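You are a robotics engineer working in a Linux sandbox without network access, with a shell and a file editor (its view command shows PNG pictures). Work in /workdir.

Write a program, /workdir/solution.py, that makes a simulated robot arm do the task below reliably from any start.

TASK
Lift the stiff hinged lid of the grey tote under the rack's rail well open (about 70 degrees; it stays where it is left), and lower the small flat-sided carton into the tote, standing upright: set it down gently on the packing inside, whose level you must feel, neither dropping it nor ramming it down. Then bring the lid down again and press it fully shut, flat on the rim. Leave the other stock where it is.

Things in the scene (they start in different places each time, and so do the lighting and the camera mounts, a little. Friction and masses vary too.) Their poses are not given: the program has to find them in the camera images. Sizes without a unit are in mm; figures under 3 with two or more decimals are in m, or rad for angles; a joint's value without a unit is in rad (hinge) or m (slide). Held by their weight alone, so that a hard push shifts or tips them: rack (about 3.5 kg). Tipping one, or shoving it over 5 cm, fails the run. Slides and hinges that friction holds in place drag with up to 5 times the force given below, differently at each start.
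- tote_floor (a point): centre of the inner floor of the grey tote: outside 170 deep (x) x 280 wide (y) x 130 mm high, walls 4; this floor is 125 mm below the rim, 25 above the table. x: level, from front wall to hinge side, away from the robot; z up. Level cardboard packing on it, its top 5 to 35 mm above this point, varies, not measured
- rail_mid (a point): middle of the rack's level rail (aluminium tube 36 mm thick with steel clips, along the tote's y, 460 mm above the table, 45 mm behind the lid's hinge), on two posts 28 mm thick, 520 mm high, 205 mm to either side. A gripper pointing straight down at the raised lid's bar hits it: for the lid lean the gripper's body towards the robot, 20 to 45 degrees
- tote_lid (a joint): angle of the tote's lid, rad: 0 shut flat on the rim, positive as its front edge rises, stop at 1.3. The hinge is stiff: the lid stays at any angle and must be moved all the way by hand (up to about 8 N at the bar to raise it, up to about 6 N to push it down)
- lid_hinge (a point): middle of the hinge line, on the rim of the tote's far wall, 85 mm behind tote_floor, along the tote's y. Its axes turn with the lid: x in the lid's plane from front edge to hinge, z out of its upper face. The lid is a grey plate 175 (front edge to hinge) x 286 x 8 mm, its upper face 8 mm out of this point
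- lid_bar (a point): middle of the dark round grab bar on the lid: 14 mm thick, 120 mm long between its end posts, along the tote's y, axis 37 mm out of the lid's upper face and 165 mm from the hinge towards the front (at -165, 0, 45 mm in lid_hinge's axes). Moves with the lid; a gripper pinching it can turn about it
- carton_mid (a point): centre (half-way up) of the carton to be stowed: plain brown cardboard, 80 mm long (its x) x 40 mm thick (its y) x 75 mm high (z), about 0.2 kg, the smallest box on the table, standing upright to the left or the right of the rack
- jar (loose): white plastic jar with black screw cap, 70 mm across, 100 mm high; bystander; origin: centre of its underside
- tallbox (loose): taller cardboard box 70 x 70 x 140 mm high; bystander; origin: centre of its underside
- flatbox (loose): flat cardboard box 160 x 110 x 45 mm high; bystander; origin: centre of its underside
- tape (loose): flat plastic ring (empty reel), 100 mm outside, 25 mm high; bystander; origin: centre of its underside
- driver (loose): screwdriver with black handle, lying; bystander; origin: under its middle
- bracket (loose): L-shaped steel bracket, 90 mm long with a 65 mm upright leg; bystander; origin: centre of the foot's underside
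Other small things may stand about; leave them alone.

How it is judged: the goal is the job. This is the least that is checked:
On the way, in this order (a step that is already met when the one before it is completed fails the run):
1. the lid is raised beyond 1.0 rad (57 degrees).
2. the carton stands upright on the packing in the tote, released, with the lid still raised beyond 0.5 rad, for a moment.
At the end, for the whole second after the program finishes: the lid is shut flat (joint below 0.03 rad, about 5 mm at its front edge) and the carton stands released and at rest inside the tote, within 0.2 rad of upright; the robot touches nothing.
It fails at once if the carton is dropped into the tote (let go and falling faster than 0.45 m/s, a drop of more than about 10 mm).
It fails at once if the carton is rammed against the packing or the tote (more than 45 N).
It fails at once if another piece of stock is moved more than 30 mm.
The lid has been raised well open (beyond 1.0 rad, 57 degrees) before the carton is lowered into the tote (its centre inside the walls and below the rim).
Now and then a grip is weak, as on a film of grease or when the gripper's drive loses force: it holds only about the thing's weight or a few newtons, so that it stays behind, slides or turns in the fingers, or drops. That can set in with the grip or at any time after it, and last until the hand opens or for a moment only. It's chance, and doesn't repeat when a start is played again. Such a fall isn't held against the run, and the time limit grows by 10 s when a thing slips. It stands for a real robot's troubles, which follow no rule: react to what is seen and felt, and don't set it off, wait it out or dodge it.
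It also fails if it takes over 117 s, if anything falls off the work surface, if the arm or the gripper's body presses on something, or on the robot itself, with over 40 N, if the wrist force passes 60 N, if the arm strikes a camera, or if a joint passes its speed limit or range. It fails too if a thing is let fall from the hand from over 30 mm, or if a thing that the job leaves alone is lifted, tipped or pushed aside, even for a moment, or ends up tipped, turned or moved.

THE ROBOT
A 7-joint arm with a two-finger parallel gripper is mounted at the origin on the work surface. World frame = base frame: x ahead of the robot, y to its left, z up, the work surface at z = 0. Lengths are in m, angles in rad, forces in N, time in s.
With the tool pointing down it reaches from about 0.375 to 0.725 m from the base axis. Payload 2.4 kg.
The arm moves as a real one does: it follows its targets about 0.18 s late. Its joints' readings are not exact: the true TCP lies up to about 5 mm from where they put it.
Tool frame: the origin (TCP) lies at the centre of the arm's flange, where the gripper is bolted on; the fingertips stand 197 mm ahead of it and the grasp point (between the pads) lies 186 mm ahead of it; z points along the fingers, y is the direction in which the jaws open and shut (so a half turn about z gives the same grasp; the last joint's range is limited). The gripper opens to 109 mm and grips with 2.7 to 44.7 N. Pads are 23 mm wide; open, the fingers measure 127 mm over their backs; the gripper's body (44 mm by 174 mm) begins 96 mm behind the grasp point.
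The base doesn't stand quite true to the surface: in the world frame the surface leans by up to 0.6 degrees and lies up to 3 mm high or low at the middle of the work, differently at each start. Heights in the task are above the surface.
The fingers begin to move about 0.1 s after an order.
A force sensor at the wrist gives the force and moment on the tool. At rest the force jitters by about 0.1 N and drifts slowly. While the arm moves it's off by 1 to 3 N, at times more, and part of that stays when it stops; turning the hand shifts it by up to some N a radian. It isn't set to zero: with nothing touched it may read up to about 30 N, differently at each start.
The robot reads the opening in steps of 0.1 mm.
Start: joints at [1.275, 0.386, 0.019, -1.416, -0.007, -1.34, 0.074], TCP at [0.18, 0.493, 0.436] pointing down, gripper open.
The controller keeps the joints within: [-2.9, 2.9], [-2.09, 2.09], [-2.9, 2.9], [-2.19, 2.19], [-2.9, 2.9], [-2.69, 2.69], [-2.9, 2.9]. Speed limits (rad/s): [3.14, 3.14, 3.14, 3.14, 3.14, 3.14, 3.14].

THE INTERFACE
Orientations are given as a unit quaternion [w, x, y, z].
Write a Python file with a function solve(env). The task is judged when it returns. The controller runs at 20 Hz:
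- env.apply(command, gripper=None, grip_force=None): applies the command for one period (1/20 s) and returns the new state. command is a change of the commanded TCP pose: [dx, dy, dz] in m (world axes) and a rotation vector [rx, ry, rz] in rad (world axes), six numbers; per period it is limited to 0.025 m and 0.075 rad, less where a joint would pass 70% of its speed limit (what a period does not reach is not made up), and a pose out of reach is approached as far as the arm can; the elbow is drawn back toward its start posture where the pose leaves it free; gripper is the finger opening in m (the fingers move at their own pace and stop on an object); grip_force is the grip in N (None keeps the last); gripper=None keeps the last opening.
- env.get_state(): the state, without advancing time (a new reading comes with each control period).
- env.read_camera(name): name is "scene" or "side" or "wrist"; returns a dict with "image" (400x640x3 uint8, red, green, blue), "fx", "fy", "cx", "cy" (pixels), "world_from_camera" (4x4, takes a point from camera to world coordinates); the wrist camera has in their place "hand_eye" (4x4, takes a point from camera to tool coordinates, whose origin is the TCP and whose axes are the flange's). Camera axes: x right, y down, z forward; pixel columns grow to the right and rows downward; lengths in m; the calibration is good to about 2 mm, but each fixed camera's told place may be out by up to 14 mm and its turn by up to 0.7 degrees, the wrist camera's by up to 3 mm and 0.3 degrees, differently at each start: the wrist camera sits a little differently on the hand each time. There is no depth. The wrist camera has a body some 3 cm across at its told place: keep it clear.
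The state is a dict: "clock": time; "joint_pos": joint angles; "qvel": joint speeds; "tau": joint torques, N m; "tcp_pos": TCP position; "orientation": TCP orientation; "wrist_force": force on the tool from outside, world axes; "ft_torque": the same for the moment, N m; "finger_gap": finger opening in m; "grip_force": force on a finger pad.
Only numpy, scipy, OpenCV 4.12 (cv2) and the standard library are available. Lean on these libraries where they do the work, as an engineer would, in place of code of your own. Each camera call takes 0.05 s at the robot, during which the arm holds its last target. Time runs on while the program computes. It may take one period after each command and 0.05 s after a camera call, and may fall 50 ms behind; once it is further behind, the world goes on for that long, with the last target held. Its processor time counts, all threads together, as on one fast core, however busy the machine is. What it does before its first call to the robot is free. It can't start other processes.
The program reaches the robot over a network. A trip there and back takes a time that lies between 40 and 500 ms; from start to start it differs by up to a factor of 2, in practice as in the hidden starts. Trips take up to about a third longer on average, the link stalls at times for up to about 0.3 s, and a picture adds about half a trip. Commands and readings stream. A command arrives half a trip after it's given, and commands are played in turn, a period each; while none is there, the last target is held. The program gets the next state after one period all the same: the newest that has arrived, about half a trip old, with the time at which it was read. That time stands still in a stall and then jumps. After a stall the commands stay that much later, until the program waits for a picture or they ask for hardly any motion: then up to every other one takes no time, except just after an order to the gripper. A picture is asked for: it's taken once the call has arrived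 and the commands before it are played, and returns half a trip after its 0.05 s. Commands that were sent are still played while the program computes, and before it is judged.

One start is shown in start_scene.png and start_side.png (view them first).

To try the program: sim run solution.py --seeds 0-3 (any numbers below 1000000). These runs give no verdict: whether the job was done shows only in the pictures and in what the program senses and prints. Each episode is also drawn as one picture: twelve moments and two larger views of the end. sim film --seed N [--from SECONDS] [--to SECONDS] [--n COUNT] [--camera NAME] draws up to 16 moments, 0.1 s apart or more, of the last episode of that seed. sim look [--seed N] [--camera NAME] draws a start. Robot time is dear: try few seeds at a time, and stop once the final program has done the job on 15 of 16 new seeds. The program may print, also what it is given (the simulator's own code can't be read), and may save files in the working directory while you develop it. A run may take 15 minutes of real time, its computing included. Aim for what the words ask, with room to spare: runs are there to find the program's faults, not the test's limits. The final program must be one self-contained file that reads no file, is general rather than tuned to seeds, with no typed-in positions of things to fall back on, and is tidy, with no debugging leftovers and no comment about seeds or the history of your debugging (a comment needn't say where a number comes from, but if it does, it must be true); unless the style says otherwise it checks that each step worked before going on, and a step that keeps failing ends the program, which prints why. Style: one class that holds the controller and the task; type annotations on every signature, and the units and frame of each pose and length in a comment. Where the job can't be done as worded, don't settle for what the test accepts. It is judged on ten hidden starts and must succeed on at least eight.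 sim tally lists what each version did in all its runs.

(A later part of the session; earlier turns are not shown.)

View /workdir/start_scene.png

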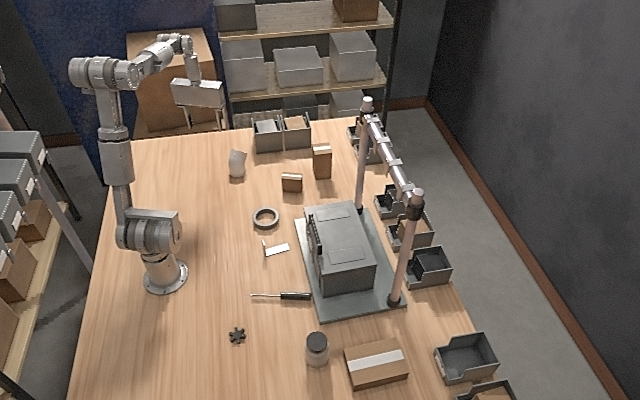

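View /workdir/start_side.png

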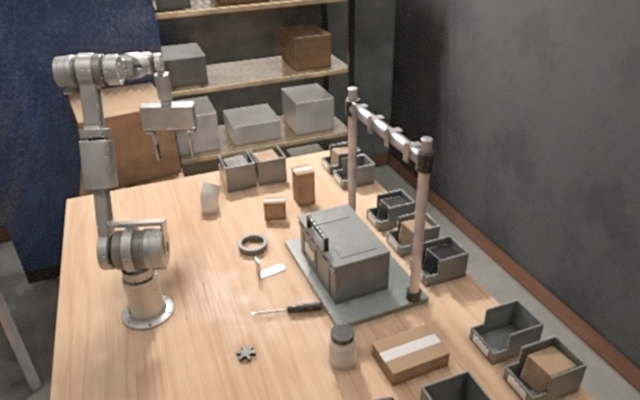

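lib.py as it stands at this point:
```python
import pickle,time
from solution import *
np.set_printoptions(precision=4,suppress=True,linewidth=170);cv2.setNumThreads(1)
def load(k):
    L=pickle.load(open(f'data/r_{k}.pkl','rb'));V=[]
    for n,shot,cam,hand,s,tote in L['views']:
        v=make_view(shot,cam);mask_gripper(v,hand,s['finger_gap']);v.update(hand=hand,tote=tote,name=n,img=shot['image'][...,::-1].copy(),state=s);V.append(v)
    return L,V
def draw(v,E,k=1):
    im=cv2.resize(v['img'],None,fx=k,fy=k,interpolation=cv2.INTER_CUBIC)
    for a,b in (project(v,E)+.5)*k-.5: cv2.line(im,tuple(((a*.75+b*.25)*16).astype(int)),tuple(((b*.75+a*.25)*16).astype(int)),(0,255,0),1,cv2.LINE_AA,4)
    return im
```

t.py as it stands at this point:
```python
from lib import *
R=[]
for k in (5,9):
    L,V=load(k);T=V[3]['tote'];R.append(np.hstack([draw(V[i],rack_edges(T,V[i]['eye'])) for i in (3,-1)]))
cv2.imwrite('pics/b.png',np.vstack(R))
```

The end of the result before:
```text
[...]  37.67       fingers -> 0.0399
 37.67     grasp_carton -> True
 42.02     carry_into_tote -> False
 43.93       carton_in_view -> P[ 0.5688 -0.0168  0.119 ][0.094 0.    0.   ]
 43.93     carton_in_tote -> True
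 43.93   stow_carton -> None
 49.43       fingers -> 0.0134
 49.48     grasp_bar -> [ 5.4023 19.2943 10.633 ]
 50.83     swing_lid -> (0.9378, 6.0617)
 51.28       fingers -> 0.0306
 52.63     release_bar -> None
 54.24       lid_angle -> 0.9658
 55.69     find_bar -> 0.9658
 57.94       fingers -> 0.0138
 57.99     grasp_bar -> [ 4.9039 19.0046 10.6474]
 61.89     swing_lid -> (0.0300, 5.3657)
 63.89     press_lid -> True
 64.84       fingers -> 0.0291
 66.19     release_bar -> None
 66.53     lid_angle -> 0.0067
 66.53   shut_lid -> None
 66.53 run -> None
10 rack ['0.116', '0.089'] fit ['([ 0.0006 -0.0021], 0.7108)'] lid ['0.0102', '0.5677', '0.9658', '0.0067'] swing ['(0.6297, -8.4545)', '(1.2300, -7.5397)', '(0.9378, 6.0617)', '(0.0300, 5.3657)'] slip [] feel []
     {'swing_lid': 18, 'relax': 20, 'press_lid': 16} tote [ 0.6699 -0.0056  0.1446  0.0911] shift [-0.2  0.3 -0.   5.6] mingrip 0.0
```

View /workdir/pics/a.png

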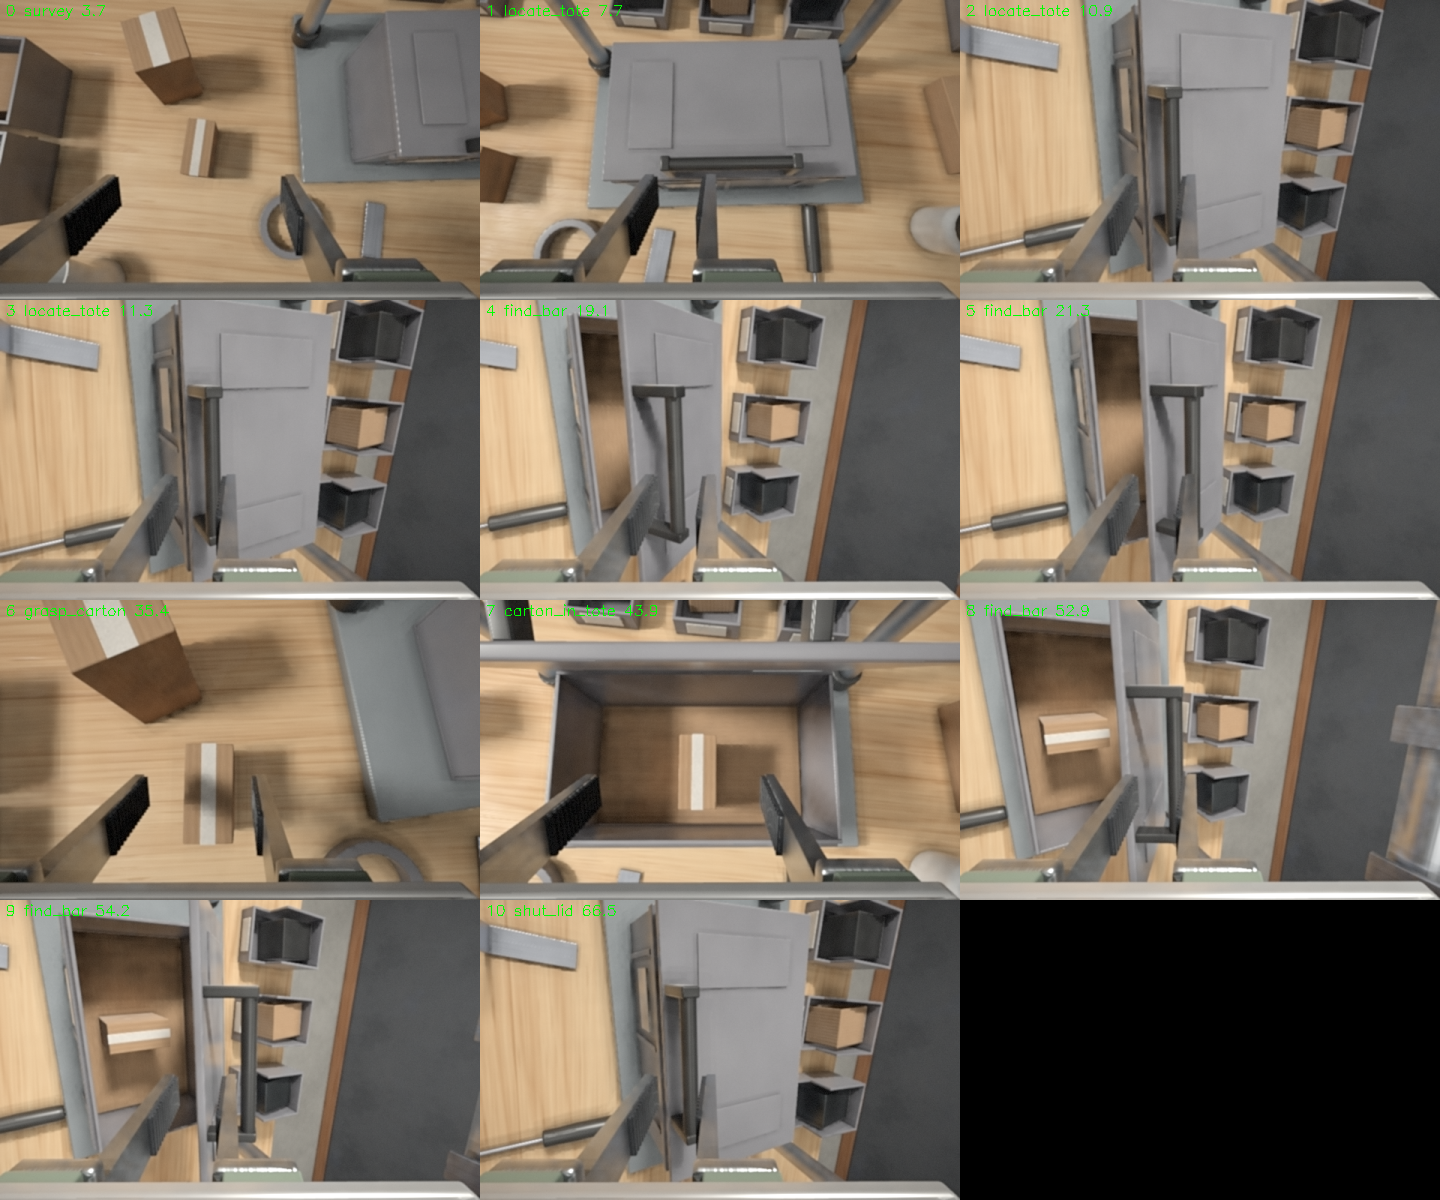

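```bash
cd /workdir; cat > t.py <<'E'
from lib import *
def rs(depth):
  def f(mean):
    band, z, front = 0.016, PLATE_HEIGHT, PLATE_FRONT
    steps = []
    for side in (-1, 1):
        edge = side * PLATE_HALF_WIDTH
        steps.append(mean(z, front, front + band, 0, edge) - mean(z, front - band, front, 0, edge))
        steps.append(mean(z, front, front+depth, edge - side * band, edge)- mean(z, front, front+depth, edge, edge + side * band))
    g = np.array(steps)[..., 0]
    return (g.mean(0) + g.min(0)) / 2
  return f
for k in range(11):
    L,V=load(k);T=V[3]['tote'];out=[]
    for depth in (.1,.04):
      for sh in L['fixed'][:2]:
        v=make_view(sh,sh['world_from_camera']);Y=np.arange(-.6,.61,.04);c=np.array([.55,0]);r=search_plane(v,rs(depth),c,.5,.005,Y);it=iter(Y)
        def masked(mean):
            y=next(it);s=rs(depth)(mean);p=pose(yaw=y)[:2,:2].T@(T[:2,3]-c)/.005+100;cv2.circle(s,(int(p[0]),int(p[1])),12,-1,-1);return s
        out.append(f"{r[0]:.2f}/{search_plane(v,masked,c,.5,.005,Y)[0]:.2f} e{np.linalg.norm(r[1]-T[:2,3])*1e3:3.0f} {r[2]-heading(T):+.2f}")
      r=search_plane(V[1],rs(depth),T[:2,3],.3,.003,heading(T)+np.arange(-.13,.15,.02));out.append(f"w{r[0]:.2f} e{np.linalg.norm(r[1]-T[:2,3])*1e3:2.0f} |")
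    print(k,'  '.join(out))
for k in range(1,11):
    ev=load(k)[0]['ev'];print([ (ev[i-2].split('(')[1][:5],ev[i-1].split()[-2:]) for i,e in enumerate(ev) if 'carton_in_view -> None' in e])
E
python3 t.py; sed -n '/^class/,$p' solution.py; awk 'length>110' solution.py
```

```text
0 0.12/0.07 e 14 +0.00  0.14/0.07 e 14 +0.04  w0.28 e 4 |  0.18/0.08 e 13 +0.00  0.18/0.09 e 10 +0.00  w0.28 e 4 |
1 0.18/0.10 e  6 +0.04  0.17/0.08 e 24 +0.00  w0.23 e 4 |  0.24/0.13 e  6 +0.00  0.20/0.09 e 29 +0.00  w0.23 e 4 |
2 0.15/0.10 e  4 +0.02  0.13/0.06 e 23 +0.02  w0.25 e 0 |  0.20/0.12 e  4 +0.02  0.15/0.08 e 28 -0.02  w0.24 e 3 |
3 0.13/0.11 e 24 +0.02  0.11/0.10 e 26 -0.02  w0.24 e 3 |  0.18/0.13 e 19 -0.02  0.13/0.10 e 26 -0.02  w0.24 e 3 |
4 0.14/0.08 e 17 +0.05  0.15/0.07 e 15 +0.01  w0.25 e 3 |  0.19/0.08 e 11 +0.01  0.20/0.09 e 19 +0.01  w0.25 e 3 |
5 0.15/0.09 e 20 +0.03  0.11/0.06 e 13 +0.03  w0.25 e 3 |  0.22/0.11 e 14 -0.01  0.12/0.08 e  7 +0.03  w0.25 e 3 |
6 0.16/0.09 e  6 -0.01  0.15/0.07 e 12 -0.01  w0.25 e 3 |  0.22/0.11 e  6 -0.01  0.17/0.08 e 12 -0.01  w0.25 e 4 |
7 0.13/0.08 e  9 +0.02  0.12/0.06 e 12 +0.02  w0.23 e 0 |  0.18/0.11 e  9 +0.02  0.15/0.08 e 12 +0.02  w0.24 e 0 |
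8 0.12/0.07 e 21 +0.04  0.13/0.07 e 26 +0.00  w0.24 e 3 |  0.18/0.10 e 27 +0.00  0.17/0.08 e 25 +0.00  w0.24 e 3 |
9 0.15/0.08 e 18 +0.02  0.11/0.06 e 19 +0.02  w0.23 e 4 |  0.20/0.09 e 13 -0.02  0.13/0.07 e 15 -0.02  w0.22 e 7 |
10 0.12/0.09 e 18 -0.02  0.09/0.07 e 35 +0.02  w0.24 e 4 |  0.17/0.10 e 22 -0.02  0.11/0.08 e 25 -0.02  w0.23 e 4 |
[('0.106', ['0.0127],', '0.6600)'])]
[('0.041', ['0.0039],', '0.5904)'])]
[('0.033', ['0.0141],', '0.5954)'])]
[]
[]
[('0.031', ['0.0129],', '0.6785)'])]
[('0.106', ['0.0124],', '0.5298)'])]
[]
[]
[]
class ToteLoader:
    """The arm's controller and the task. A step that keeps failing raises RuntimeError."""

    def __init__(self, env: Any) -> None:
        self.env = env
        self.state: dict[str, Any] = env.get_state()
        self.fresh = True  # False while the link stalls
        self.target = self.hand()  # commanded hand pose, world
        self.tote = np.eye(4)  # tote pose, world; set by locate_tote
        self.camera_trim = np.zeros(2)  # correction to the wrist camera's place, its x, y; m
        self.bar_trim = np.zeros(3)  # felt correction to the bar's arc, world, m
        self.lid_zero = 0.0  # rad, the angle at which the shut lid is seen

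    # ---- Controller ----

    def hand(self) -> Array:
        """Measured hand pose (world, m)."""
        tool = pose(self.state["tcp_pos"])
        tool[:3, :3] = Rotation.from_quat(self.state["orientation"], scalar_first=True).as_matrix()
        return tool @ pose((0, 0, GRASP_AHEAD))

    def step(self, goal: Array, gap: Optional[float] = None, grip: Optional[float] = None) -> None:
        """Command hand pose goal (world), finger gap (m) and grip (N) for one period."""
        flange = np.array([0, 0, -GRASP_AHEAD])  # hand frame, m
        shift = transform(goal, flange) - transform(self.target, flange)
        turn = Rotation.from_matrix(goal[:3, :3] @ self.target[:3, :3].T).as_rotvec()
        clock = self.state["clock"]
        self.state = self.env.apply(np.r_[shift, turn], gripper=gap, grip_force=grip)
        self.fresh = self.state["clock"] > clock
        self.target = goal

    def path(self, goals: Sequence[Array], speed: float, overlap: float = 0.3) -> list[Array]:
        """Hand poses (world), one a period, by way of goals, peaking at speed (m/s).

        Each straight leg starts overlap (s) before the last one ends, rounding the corner.
        """
        legs, begin, end = [], 0.0, 0.0
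        for start, goal in zip([self.target, *goals], goals):
            shift = goal[:3, 3] - start[:3, 3]
            turn = Rotation.from_matrix(goal[:3, :3] @ start[:3, :3].T).as_rotvec()
            seconds = np.pi / 2 * max(np.linalg.norm(shift) / speed, np.linalg.norm(turn) / TURN_RATE, 0.25)
            legs.append((begin, seconds, shift, turn))
            end = begin + seconds
            begin = end - overlap
        times = np.arange(PERIOD, end + PERIOD, PERIOD)[:, None]
        poses = np.tile(self.target, (len(times), 1, 1))
        for begin, seconds, shift, turn in legs:
            share = (1 - np.cos(np.pi * np.clip((times - begin) / seconds, 0, 1))) / 2
            poses[:, :3, 3] += share * shift
            poses[:, :3, :3] = Rotation.from_rotvec(share * turn).as_matrix() @ poses[:, :3, :3]
        return list(poses)

    def glide(self, goals: Sequence[Array], speed: float, gap: Optional[float] = None) -> None:
        """Send the hand by way of goals (world) at up to speed (m/s), the fingers to gap (m)."""
        for goal in self.path(goals, speed):
            self.step(goal, gap)

    def settle(self) -> Array:
        """Wait until the hand rests at its target; returns the wrist force there (world, N)."""
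        recent: dict[float, Array] = {}
        for _ in range(70):
            self.step(self.target)
            recent[self.state["clock"]] = np.r_[self.hand()[:3, 3], self.state["wrist_force"]]
            last = np.array(list(recent.values())[-4:])
            arrived = np.linalg.norm(last[-1, :3] - self.target[:3, 3]) < 0.010
            if len(recent) >= 8 and arrived and np.ptp(last[:, :3], axis=0).max() < 0.0005:
                return last[:, 3:].mean(0)
        raise RuntimeError("the arm does not reach its target")

    def goto(self, *goals: Array, speed: float = TRAVEL_SPEED, gap: Optional[float] = None) -> None:
        """Move through free air by way of goals (world) at up to speed (m/s), fingers to gap (m).

        Commands are relative, so at rest the target is tied to the measured pose again.
        """
        self.glide(goals, speed, gap)
        self.settle()
        self.target = self.hand()

    def relax(self) -> None:
        """Stop pushing on what blocks the hand, by taking the target back to where it is."""
        self.step(pose(self.hand()[:3, 3] - self.target[:3, 3]) @ self.target)
        self.settle()

    def fingers(self, gap: float, grip: float) -> float:
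        """Send the fingers to gap (m) with grip (N); returns the gap (m) they stop at."""
        before = self.state["finger_gap"]
        recent: dict[float, float] = {}
        self.step(self.target, gap, grip)
        for tick in range(50):
            self.step(self.target)
            now = recent[self.state["clock"]] = self.state["finger_gap"]
            started = len(recent) >= 4 and (abs(now - before) > 0.002 or tick > 20)
            if abs(now - gap) < 0.001 or (started and np.ptp(list(recent.values())[-4:]) < 0.0003):
                break
        return float(self.state["finger_gap"])

    def holds(self, width: float) -> bool:
        """Whether something of this width (m) is what the closed fingers stand on."""
        return bool(-0.004 < self.state["finger_gap"] - width < 0.008)

    def look(self) -> View:
        """A wrist picture, with the hand at rest."""
        shot = self.env.read_camera("wrist")
        self.state = self.env.get_state()
        camera = self.hand() @ pose((0, 0, -GRASP_AHEAD)) @ shot["hand_eye"]
        view = make_view(shot, camera @ pose((*self.camera_trim, 0)))
        mask_gripper(view, self.hand(), self.state["finger_gap"])
        return view

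    # ---- Hand poses ----

    @staticmethod
    def leaning(frame: Array, position: Sequence[float], lean: float) -> Array:
        """Hand pose (world) at position (frame, m): jaws along y, body lean (rad) to -x."""
        return frame @ pose(position, pitch=-lean, roll=np.pi)

    def raised(self, height: float) -> Array:
        """The commanded hand pose (world), raised by height (m)."""
        return pose((0, 0, height)) @ self.target

    def at_bar(self, angle: float, back: float = 0.0) -> Array:
        """Hand pose (world) on the bar of the lid at angle (rad), drawn back (m) along hand z."""
        bar = transform(pose(pitch=angle), BAR_MID)
        lean = float(np.interp(angle, (0.3, LID_OPEN), LID_LEANS))
        across_bar = pose((0, 0, BAR_SEAT - back), yaw=-np.pi / 2)
        return pose(self.bar_trim) @ self.leaning(self.tote, bar, lean) @ across_bar

    def at_carton(self, carton: Array, above: float = 0.0) -> Array:
        """Hand pose (world) that grips a carton at pose carton, raised by above (m)."""
        return self.leaning(carton, (0, 0, above - CARTON_SEAT), CARTON_LEAN)

    def clear_of_lid(self) -> Array:
        """Hand pose (world) in front of the raised lid, on the way between bar and carton."""
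        return self.leaning(self.tote, (-0.15, 0, 0.19), CARTON_LEAN) @ pose(yaw=-0.8)

    def over_tote(self, points: Array) -> Array:
        """Which points (..., 3; world, m) lie within the tote's outline, seen from above."""
        x, y, _ = transform(np.linalg.inv(self.tote), points).T
        return (-LID_DEPTH < x) & (x < 0) & (np.abs(y) < LID_HALF_WIDTH)

    def plan_grasp(self, carton: Array) -> tuple[Array, float]:
        """Hand pose (world) and finger gap (m) that take a carton at pose carton, clear of the tote."""
        for above, gap in ((0.0, CARTON_GAP), (0.015, CARTON_WIDTH + 0.012)):
            grasp = self.at_carton(carton, above)
            points = np.vstack(gripper_boxes(grasp, gap))
            if np.all(points[self.over_tote(points), 2] > self.tote[2, 3] + 0.008):
                return grasp, gap
        raise RuntimeError("the carton stands too close to the tote to be grasped")

    # ---- Finding things ----

    def sight_tote(self) -> None:
        """Set the tote's rough pose from the fixed cameras, searching the arm's whole reach."""
        ahead, reach = np.array([0.55, 0.0]), 0.5  # searched square, world x, y; m
        for _ in range(TRIES):
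            finds = []
            for name in ("scene", "side"):
                shot = self.env.read_camera(name)
                finds.append(search_plane(make_view(shot, shot["world_from_camera"]), rack_score,
                                          ahead, reach, 0.005, np.arange(-0.6, 0.61, 0.04)))
            score, place, yaw = max(finds, key=lambda find: find[0])
            if score > 0.05:
                self.tote = pose((*place, HINGE_HEIGHT), yaw)
                return
        raise RuntimeError("the fixed cameras do not show the rack")

    def fit_tote(self, views: Sequence[View], spans: Sequence[float]) -> tuple[Array, float]:
        """Refine the shut tote's pose, searching within spans (pixels).

        Returns the wrist camera's offset (its x, y; m), which only views with the hand
        turned differently can tell, and the edge support.
        """
        def model(v: Array, view: View) -> Array:
            return rack_edges(pose(v[:3], v[3]), view["eye"]) - view["axes"][:, :2] @ v[4:]

        guess = np.r_[self.tote[:2, 3], HINGE_HEIGHT, heading(self.tote), 0, 0]
        play = 0.002 if len(views) > 1 else 1e-5  # m
        values, support = fit_edges(views, model, guess, (0.02, 0.02, 0.004, 0.05, play, play), spans)
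        self.tote = pose(values[:3], values[3])
        return values[4:], support

    def locate_tote(self) -> None:
        """Measure the tote's pose from two wrist views, ending above the bar."""
        for _ in range(TRIES):
            self.goto(self.leaning(self.tote, (-0.215, 0.02, 0.135), LID_LEANS[0]), gap=BAR_GAP)
            front = self.look()
            _, place, yaw = search_plane(front, rack_score, self.tote[:2, 3], 0.3, 0.003,
                                         heading(self.tote) + np.arange(-0.14, 0.15, 0.02))
            self.tote = pose((*place, HINGE_HEIGHT), yaw)
            if self.fit_tote([front], (14, 8, 4, 3))[1] < 0.5:
                continue
            self.goto(self.at_bar(0.0, back=STANDOFF))
            offset, support = self.fit_tote([front, self.look()], (12, 7, 4))
            if support > 0.45:
                self.camera_trim = offset
                self.lid_zero = self.lid_angle([self.look()], 0.0, 0.04)
                return
        raise RuntimeError("the wrist camera cannot make out the tote")

    def lid_angle(self, views: Sequence[View], middle: float, within: float) -> float:
        """The lid's angle (rad) in views, sought no further than within (rad) from middle (rad)."""
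        angles = np.arange(max(middle - within, -0.04), min(middle + within, 1.33), 0.004)
        scores = np.array([np.mean([lid_score(view, self.tote @ pose(pitch=angle)) for view in views])
                           for angle in angles])
        if scores.max() < 0.25:
            raise RuntimeError("the wrist camera cannot make out the lid")
        peak = np.abs(angles - angles[scores.argmax()]) < 0.025
        return float(np.average(angles, weights=np.maximum(scores - 0.7 * scores.max(), 0) * peak))

    def carton_in_view(self, view: View, near: Array, reach: float,
                       tops: Sequence[float]) -> Optional[Array]:
        """Pose (world) of the upright carton within reach (m) of near (world x, y; m), if seen.

        tops are the heights (world, m) at which its top face may be.
        """
        finds = [(*search_plane(view, lambda mean: tape_score(mean, top), near, reach + 0.05,
                                0.002, np.arange(0, np.pi, 0.08)), top) for top in tops]
        score, place, yaw, top = max(finds, key=lambda find: find[0])
        values, support = fit_edges([view], lambda v, _: tape_edges(pose(v[:3], v[3]), v[4]),
                                    np.r_[place, top, yaw, TAPE_WIDTH],
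                                    (0.01, 0.01, 0.002 + np.ptp(tops), 0.1, 0.001), (6, 3))
        if score < 0.13 or support < 0.8 or abs(values[4] - TAPE_WIDTH) > 0.003:
            return None
        outward = (np.arctan2(values[1], values[0]) + heading(self.tote)) / 2
        return pose(values[:3], outward + (values[3] - outward + np.pi / 2) % np.pi - np.pi / 2)

    def survey(self, side: int, anew: bool = False) -> Optional[Array]:
        """Look for the carton left (+1) or right (-1) of the rack; returns its pose (world).

        When it is sought anew, it may stand on the rack's plate, and a second viewpoint is tried.
        """
        floors = [0.0, PLATE_HEIGHT] if anew else [0.0]  # m above the table
        tops = np.add(floors, self.tote[2, 3] - HINGE_HEIGHT + CARTON_HEIGHT)  # world z, m
        for x, y in [(-0.23, 0.33), (-0.18, 0.25)][:1 + anew]:  # tote frame, m
            self.goto(self.leaning(self.tote, (x, side * y, 0.13), CARTON_LEAN), gap=FULL_GAP)
            carton = self.carton_in_view(self.look(), self.target[:2, 3], 0.22, tops)
            if carton is not None:
                return carton
        return None

    def carton_in_tote(self) -> bool:
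        """Lift the open hand over the tote and see whether the carton stands upright in it."""
        tops = self.tote[2, 3] + CARTON_HEIGHT + np.linspace(PACKING_LOW, PACKING_HIGH, 4)  # world z, m
        for over in ((-0.125, 0.0, 0.09), (-0.16, 0.04, 0.11)):  # tote frame, m
            self.goto(self.leaning(self.tote, over, CARTON_LEAN), speed=0.2, gap=FULL_GAP)
            carton = self.carton_in_view(self.look(), self.target[:2, 3], 0.16, tops)
            if carton is not None and self.over_tote(carton[:3, 3]):
                return True
        return False

    def slip_in_hand(self) -> Optional[Array]:
        """How the held carton has left its seat: along its x and z (m), and in pitch (rad)."""
        view = self.look()
        pivot = self.hand() @ np.linalg.inv(self.leaning(np.eye(4), (0, 0, 0), CARTON_LEAN))

        def model(v: Array, _: View) -> Array:
            return tape_edges(pivot @ pose((v[0], v[3], v[1]), v[4], v[2]) @ pose((0, 0, CARTON_SEAT)), v[5])

        fits = []
        for pitch, drop in product((0.0, -0.3, 0.3), (0.0, 0.012, 0.024)):
            fits.append(fit_edges([view], model, np.array([0, -drop, pitch, 0, 0, TAPE_WIDTH]),
                                  (0.01, 0.01, 0.15, 0.004, 0.005, 0.0002), (12, 5, 3)))
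            if fits[-1][1] > 0.9:
                break
        values, support = max(fits, key=lambda fit: fit[1])
        return values[:3] if support > 0.75 else None

    # ---- The lid ----

    def grasp_bar(self, angle: float) -> Optional[Array]:
        """From the standoff, pinch the bar at angle (rad); returns the free wrist force (world, N)."""
        tare = self.state["wrist_force"]
        self.goto(self.at_bar(angle), speed=0.10)
        self.fingers(0.0, LIGHT_GRIP)
        self.step(self.target, grip=BAR_GRIP)
        return tare if self.holds(2 * BAR_RADIUS) else None

    def follow_lid(self, angle: float, tare: Array) -> float:
        """Lead the bar to angle (rad) for a period, yielding to strain to or from the hinge.

        Returns the lid's push on the hand (N) in the direction of opening, less tare (world, N).
        """
        axis = self.tote[:3, 1]
        opening = np.cross(axis, self.hand()[:3, 3] - self.tote[:3, 3])
        opening /= np.linalg.norm(opening)
        spoke = np.cross(opening, axis)
        force = self.state["wrist_force"] - tare
        strain = force @ spoke - np.clip(force @ spoke, -FREE_STRAIN, FREE_STRAIN)
        self.bar_trim += spoke * np.clip(strain, -15, 15) * YIELD_RATE * PERIOD
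        self.step(self.at_bar(angle))
        return float(force @ opening)

    def swing_lid(self, start: float, end: float, tare: Array) -> tuple[float, float]:
        """Turn the held lid from start towards end (rad), until it jams or the bar is lost.

        Returns the angle (rad) the hand got to and the lid's last push (N) less tare (world, N).
        """
        angle, pushes = start, [0.0]
        while angle != end and self.holds(2 * BAR_RADIUS) and abs(pushes[-1]) < JAM_FORCE:
            rate = min(LID_RATE, 0.03 + 0.8 * np.sqrt(min(abs(angle - start), abs(end - angle))))
            angle = float(np.clip(end, angle - rate * PERIOD, angle + rate * PERIOD))
            pushes.append(self.follow_lid(angle, tare))
        return angle, float(np.median(pushes[-15:]))

    def press_lid(self, start: float, force: float, tare: Array) -> bool:
        """Creep down from start (rad) until the lid pushes back with force (N).

        tare is the unloaded wrist force (world, N). Returns whether the rim was felt.
        """
        angle, pressed = start, 0
        while angle > -0.08 and pressed < 2 and self.holds(2 * BAR_RADIUS):
            angle -= PRESS_RATE * PERIOD * self.fresh
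            pressed = pressed + 1 if self.follow_lid(angle, tare) > force else 0
        return pressed == 2

    def release_bar(self, angle: float) -> None:
        """Let go of the bar at angle (rad) and draw back to the standoff."""
        if self.holds(2 * BAR_RADIUS):
            self.relax()
        self.fingers(BAR_GAP, BAR_GRIP)
        self.goto(self.at_bar(angle, back=STANDOFF), speed=0.15)

    def find_bar(self, angle: float) -> float:
        """From the standoff at angle (rad), find the bar anew and face it; returns its angle.

        Two viewpoints tell the bar from dark edges behind it.
        """
        views = [self.look()]
        self.bar_trim = np.zeros(3)
        self.goto(self.at_bar(angle, back=STANDOFF) @ pose((0, -0.03, 0)), speed=0.15)
        angle = max(self.lid_angle([*views, self.look()], angle, 0.35), 0.0)
        self.goto(self.at_bar(angle, back=STANDOFF), speed=0.15)
        return angle

    def open_lid(self) -> None:
        """Raise the shut lid; it is open if the fingers still hold its bar at the top."""
        angle = 0.0
        for _ in range(TRIES):
            tare = self.grasp_bar(angle)
            if tare is not None:
                angle, _ = self.swing_lid(angle, LID_OPEN, tare)
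                self.settle()
            opened = angle == LID_OPEN and self.holds(2 * BAR_RADIUS)
            self.release_bar(angle)
            if opened:
                return
            print("The lid has not come all the way up: taking the bar again.")
            angle = self.find_bar(angle)
        raise RuntimeError("the lid does not come open")

    def shut_lid(self) -> None:
        """Bring the raised lid down, press it on the rim and see that it lies as it did at first."""
        angle, drag = LID_OPEN, 0.0
        self.goto(self.clear_of_lid(), self.at_bar(angle, back=STANDOFF), gap=BAR_GAP)
        for attempt in range(TRIES):
            tare = self.grasp_bar(angle)
            pressed = False
            if tare is not None:
                angle, push = self.swing_lid(angle, min(angle, LID_AJAR), tare)
                if angle <= LID_AJAR:
                    drag = max(drag, push)
                    pressed = self.press_lid(angle, drag + PRESS_FORCE * (1 + attempt / 3), tare)
                    angle = 0.0
            self.release_bar(angle)
            if pressed and self.lid_angle([self.look()], 0.0, 0.2) - self.lid_zero < LID_SHUT:
                return
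            print("The lid is not shut yet: taking the bar again.")
            angle = self.find_bar(angle)
        raise RuntimeError("the lid does not shut")

    # ---- The carton ----

    def grasp_carton(self, carton: Array) -> bool:
        """Look closely at the carton near pose carton (world) and grip it; False if that fails."""
        high = self.tote[2, 3] + CARRY_Z - carton[2, 3]
        self.goto(self.at_carton(carton, high), self.at_carton(carton, STANDOFF), gap=CARTON_GAP)
        seen = self.carton_in_view(self.look(), carton[:2, 3], 0.03, [carton[2, 3]])
        if seen is None:
            return False
        grasp, gap = self.plan_grasp(seen)
        self.goto(grasp, speed=0.12, gap=gap)
        self.fingers(0.0, CARTON_GRIP)
        return self.holds(CARTON_WIDTH)

    def carry_into_tote(self) -> bool:
        """Carry the carton over the rim to hang above the packing; False if it is lost."""
        over = self.at_carton(self.tote @ pose((STOW_X, 0, CARRY_Z)))
        inside = self.at_carton(self.tote @ pose((STOW_X, 0, PACKING_HIGH + CARTON_HEIGHT + HOVER)))
        lifted = self.raised(over[2, 3] - self.target[2, 3])
        for goal in self.path([lifted, over, inside], CARRY_SPEED, overlap=0.25):
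            if not self.holds(CARTON_WIDTH):
                break
            self.step(goal)
        self.settle()
        return self.holds(CARTON_WIDTH)

    def feel_down(self, lowest: float) -> bool:
        """Creep down until the carton is borne from below, at most to hand height lowest (world, m)."""
        lifts = [self.settle()[2]] * 25  # upward wrist force, N
        while self.target[2, 3] > lowest and self.holds(CARTON_WIDTH):
            self.step(self.raised(-FEEL_SPEED * PERIOD * self.fresh))
            lifts.append(self.state["wrist_force"][2])
            borne = np.median(lifts[-25:-5]) + TOUCH_FORCE
            if lifts[-1] > borne:
                self.step(self.raised((self.hand()[2, 3] - self.target[2, 3]) / 2))
                if self.settle()[2] > borne - TOUCH_FORCE / 3:
                    return True
        return False

    def set_down(self) -> None:
        """Lower the carton that hangs in the tote onto the packing, and let it go."""
        slip = self.slip_in_hand()
        rise, pitch = (-HOVER, 0.0) if slip is None else slip[1:]
        corner_dip = CARTON_LENGTH / 2 * abs(np.sin(pitch))  # m
        free = max(HOVER - FEEL_MARGIN + min(rise, 0.0) - corner_dip, 0.0)  # m surely without contact
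        self.glide([self.raised(-free)], 0.035)
        lowest = self.tote[2, 3] + PACKING_LOW + CARTON_HEIGHT - CARTON_SEAT - 0.012  # world, m
        if self.feel_down(lowest):
            if abs(pitch) > 0.1:
                print("The carton has turned in the fingers: letting it pivot flat on the packing.")
                self.step(self.target, grip=LIGHT_GRIP)
                self.glide([self.raised(-corner_dip)], 2 * FEEL_SPEED)
                self.settle()
            self.relax()
        elif self.holds(CARTON_WIDTH):
            print("Below the lowest packing level with no firm touch: the carton slides in the fingers.")
        else:
            print("The carton has slipped from the fingers inside the tote.")
            self.goto(self.raised(HOVER))
        self.fingers(CARTON_GAP, CARTON_GRIP)

    def stow_carton(self, carton: Optional[Array]) -> None:
        """Stand the carton in the tote; carton is its pose (world) if it was seen on the left."""
        side = -1 if carton is None else 1
        self.glide([self.clear_of_lid()], TRAVEL_SPEED)
        for attempt in range(TRIES):
            if carton is None:
                carton = self.survey(side, anew=attempt > 0)
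            if carton is None:
                side = -side
                carton = self.survey(side, anew=True)
            if carton is None:
                if attempt > 0:
                    raise RuntimeError("the carton is not seen standing upright anywhere")
                side = -side
                continue
            if self.grasp_carton(carton) and self.carry_into_tote():
                self.set_down()
            else:
                print("The carton is not in the fingers: looking for it again.")
                self.glide([self.raised(self.tote[2, 3] + CARRY_Z - self.target[2, 3])], CARRY_SPEED, CARTON_GAP)
            if self.over_tote(self.target[:3, 3]) and self.carton_in_tote():
                return
            carton = None
        raise RuntimeError("the carton cannot be held")

    def run(self) -> None:
        """Do the whole job."""
        self.sight_tote()
        carton = self.survey(1)
        self.locate_tote()
        self.open_lid()
        self.stow_carton(carton)
        self.shut_lid()
        print("Done: the carton stands in the tote and the lid is shut.")


def solve(env: Any) -> None:
    """Entry point: do the job, or say why it was given up."""
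    try:
        ToteLoader(env).run()
    except RuntimeError as reason:
        print(f"Stopped: {reason}")
                self.glide([self.raised(self.tote[2, 3] + CARRY_Z - self.target[2, 3])], CARRY_SPEED, CARTON_GAP)
```

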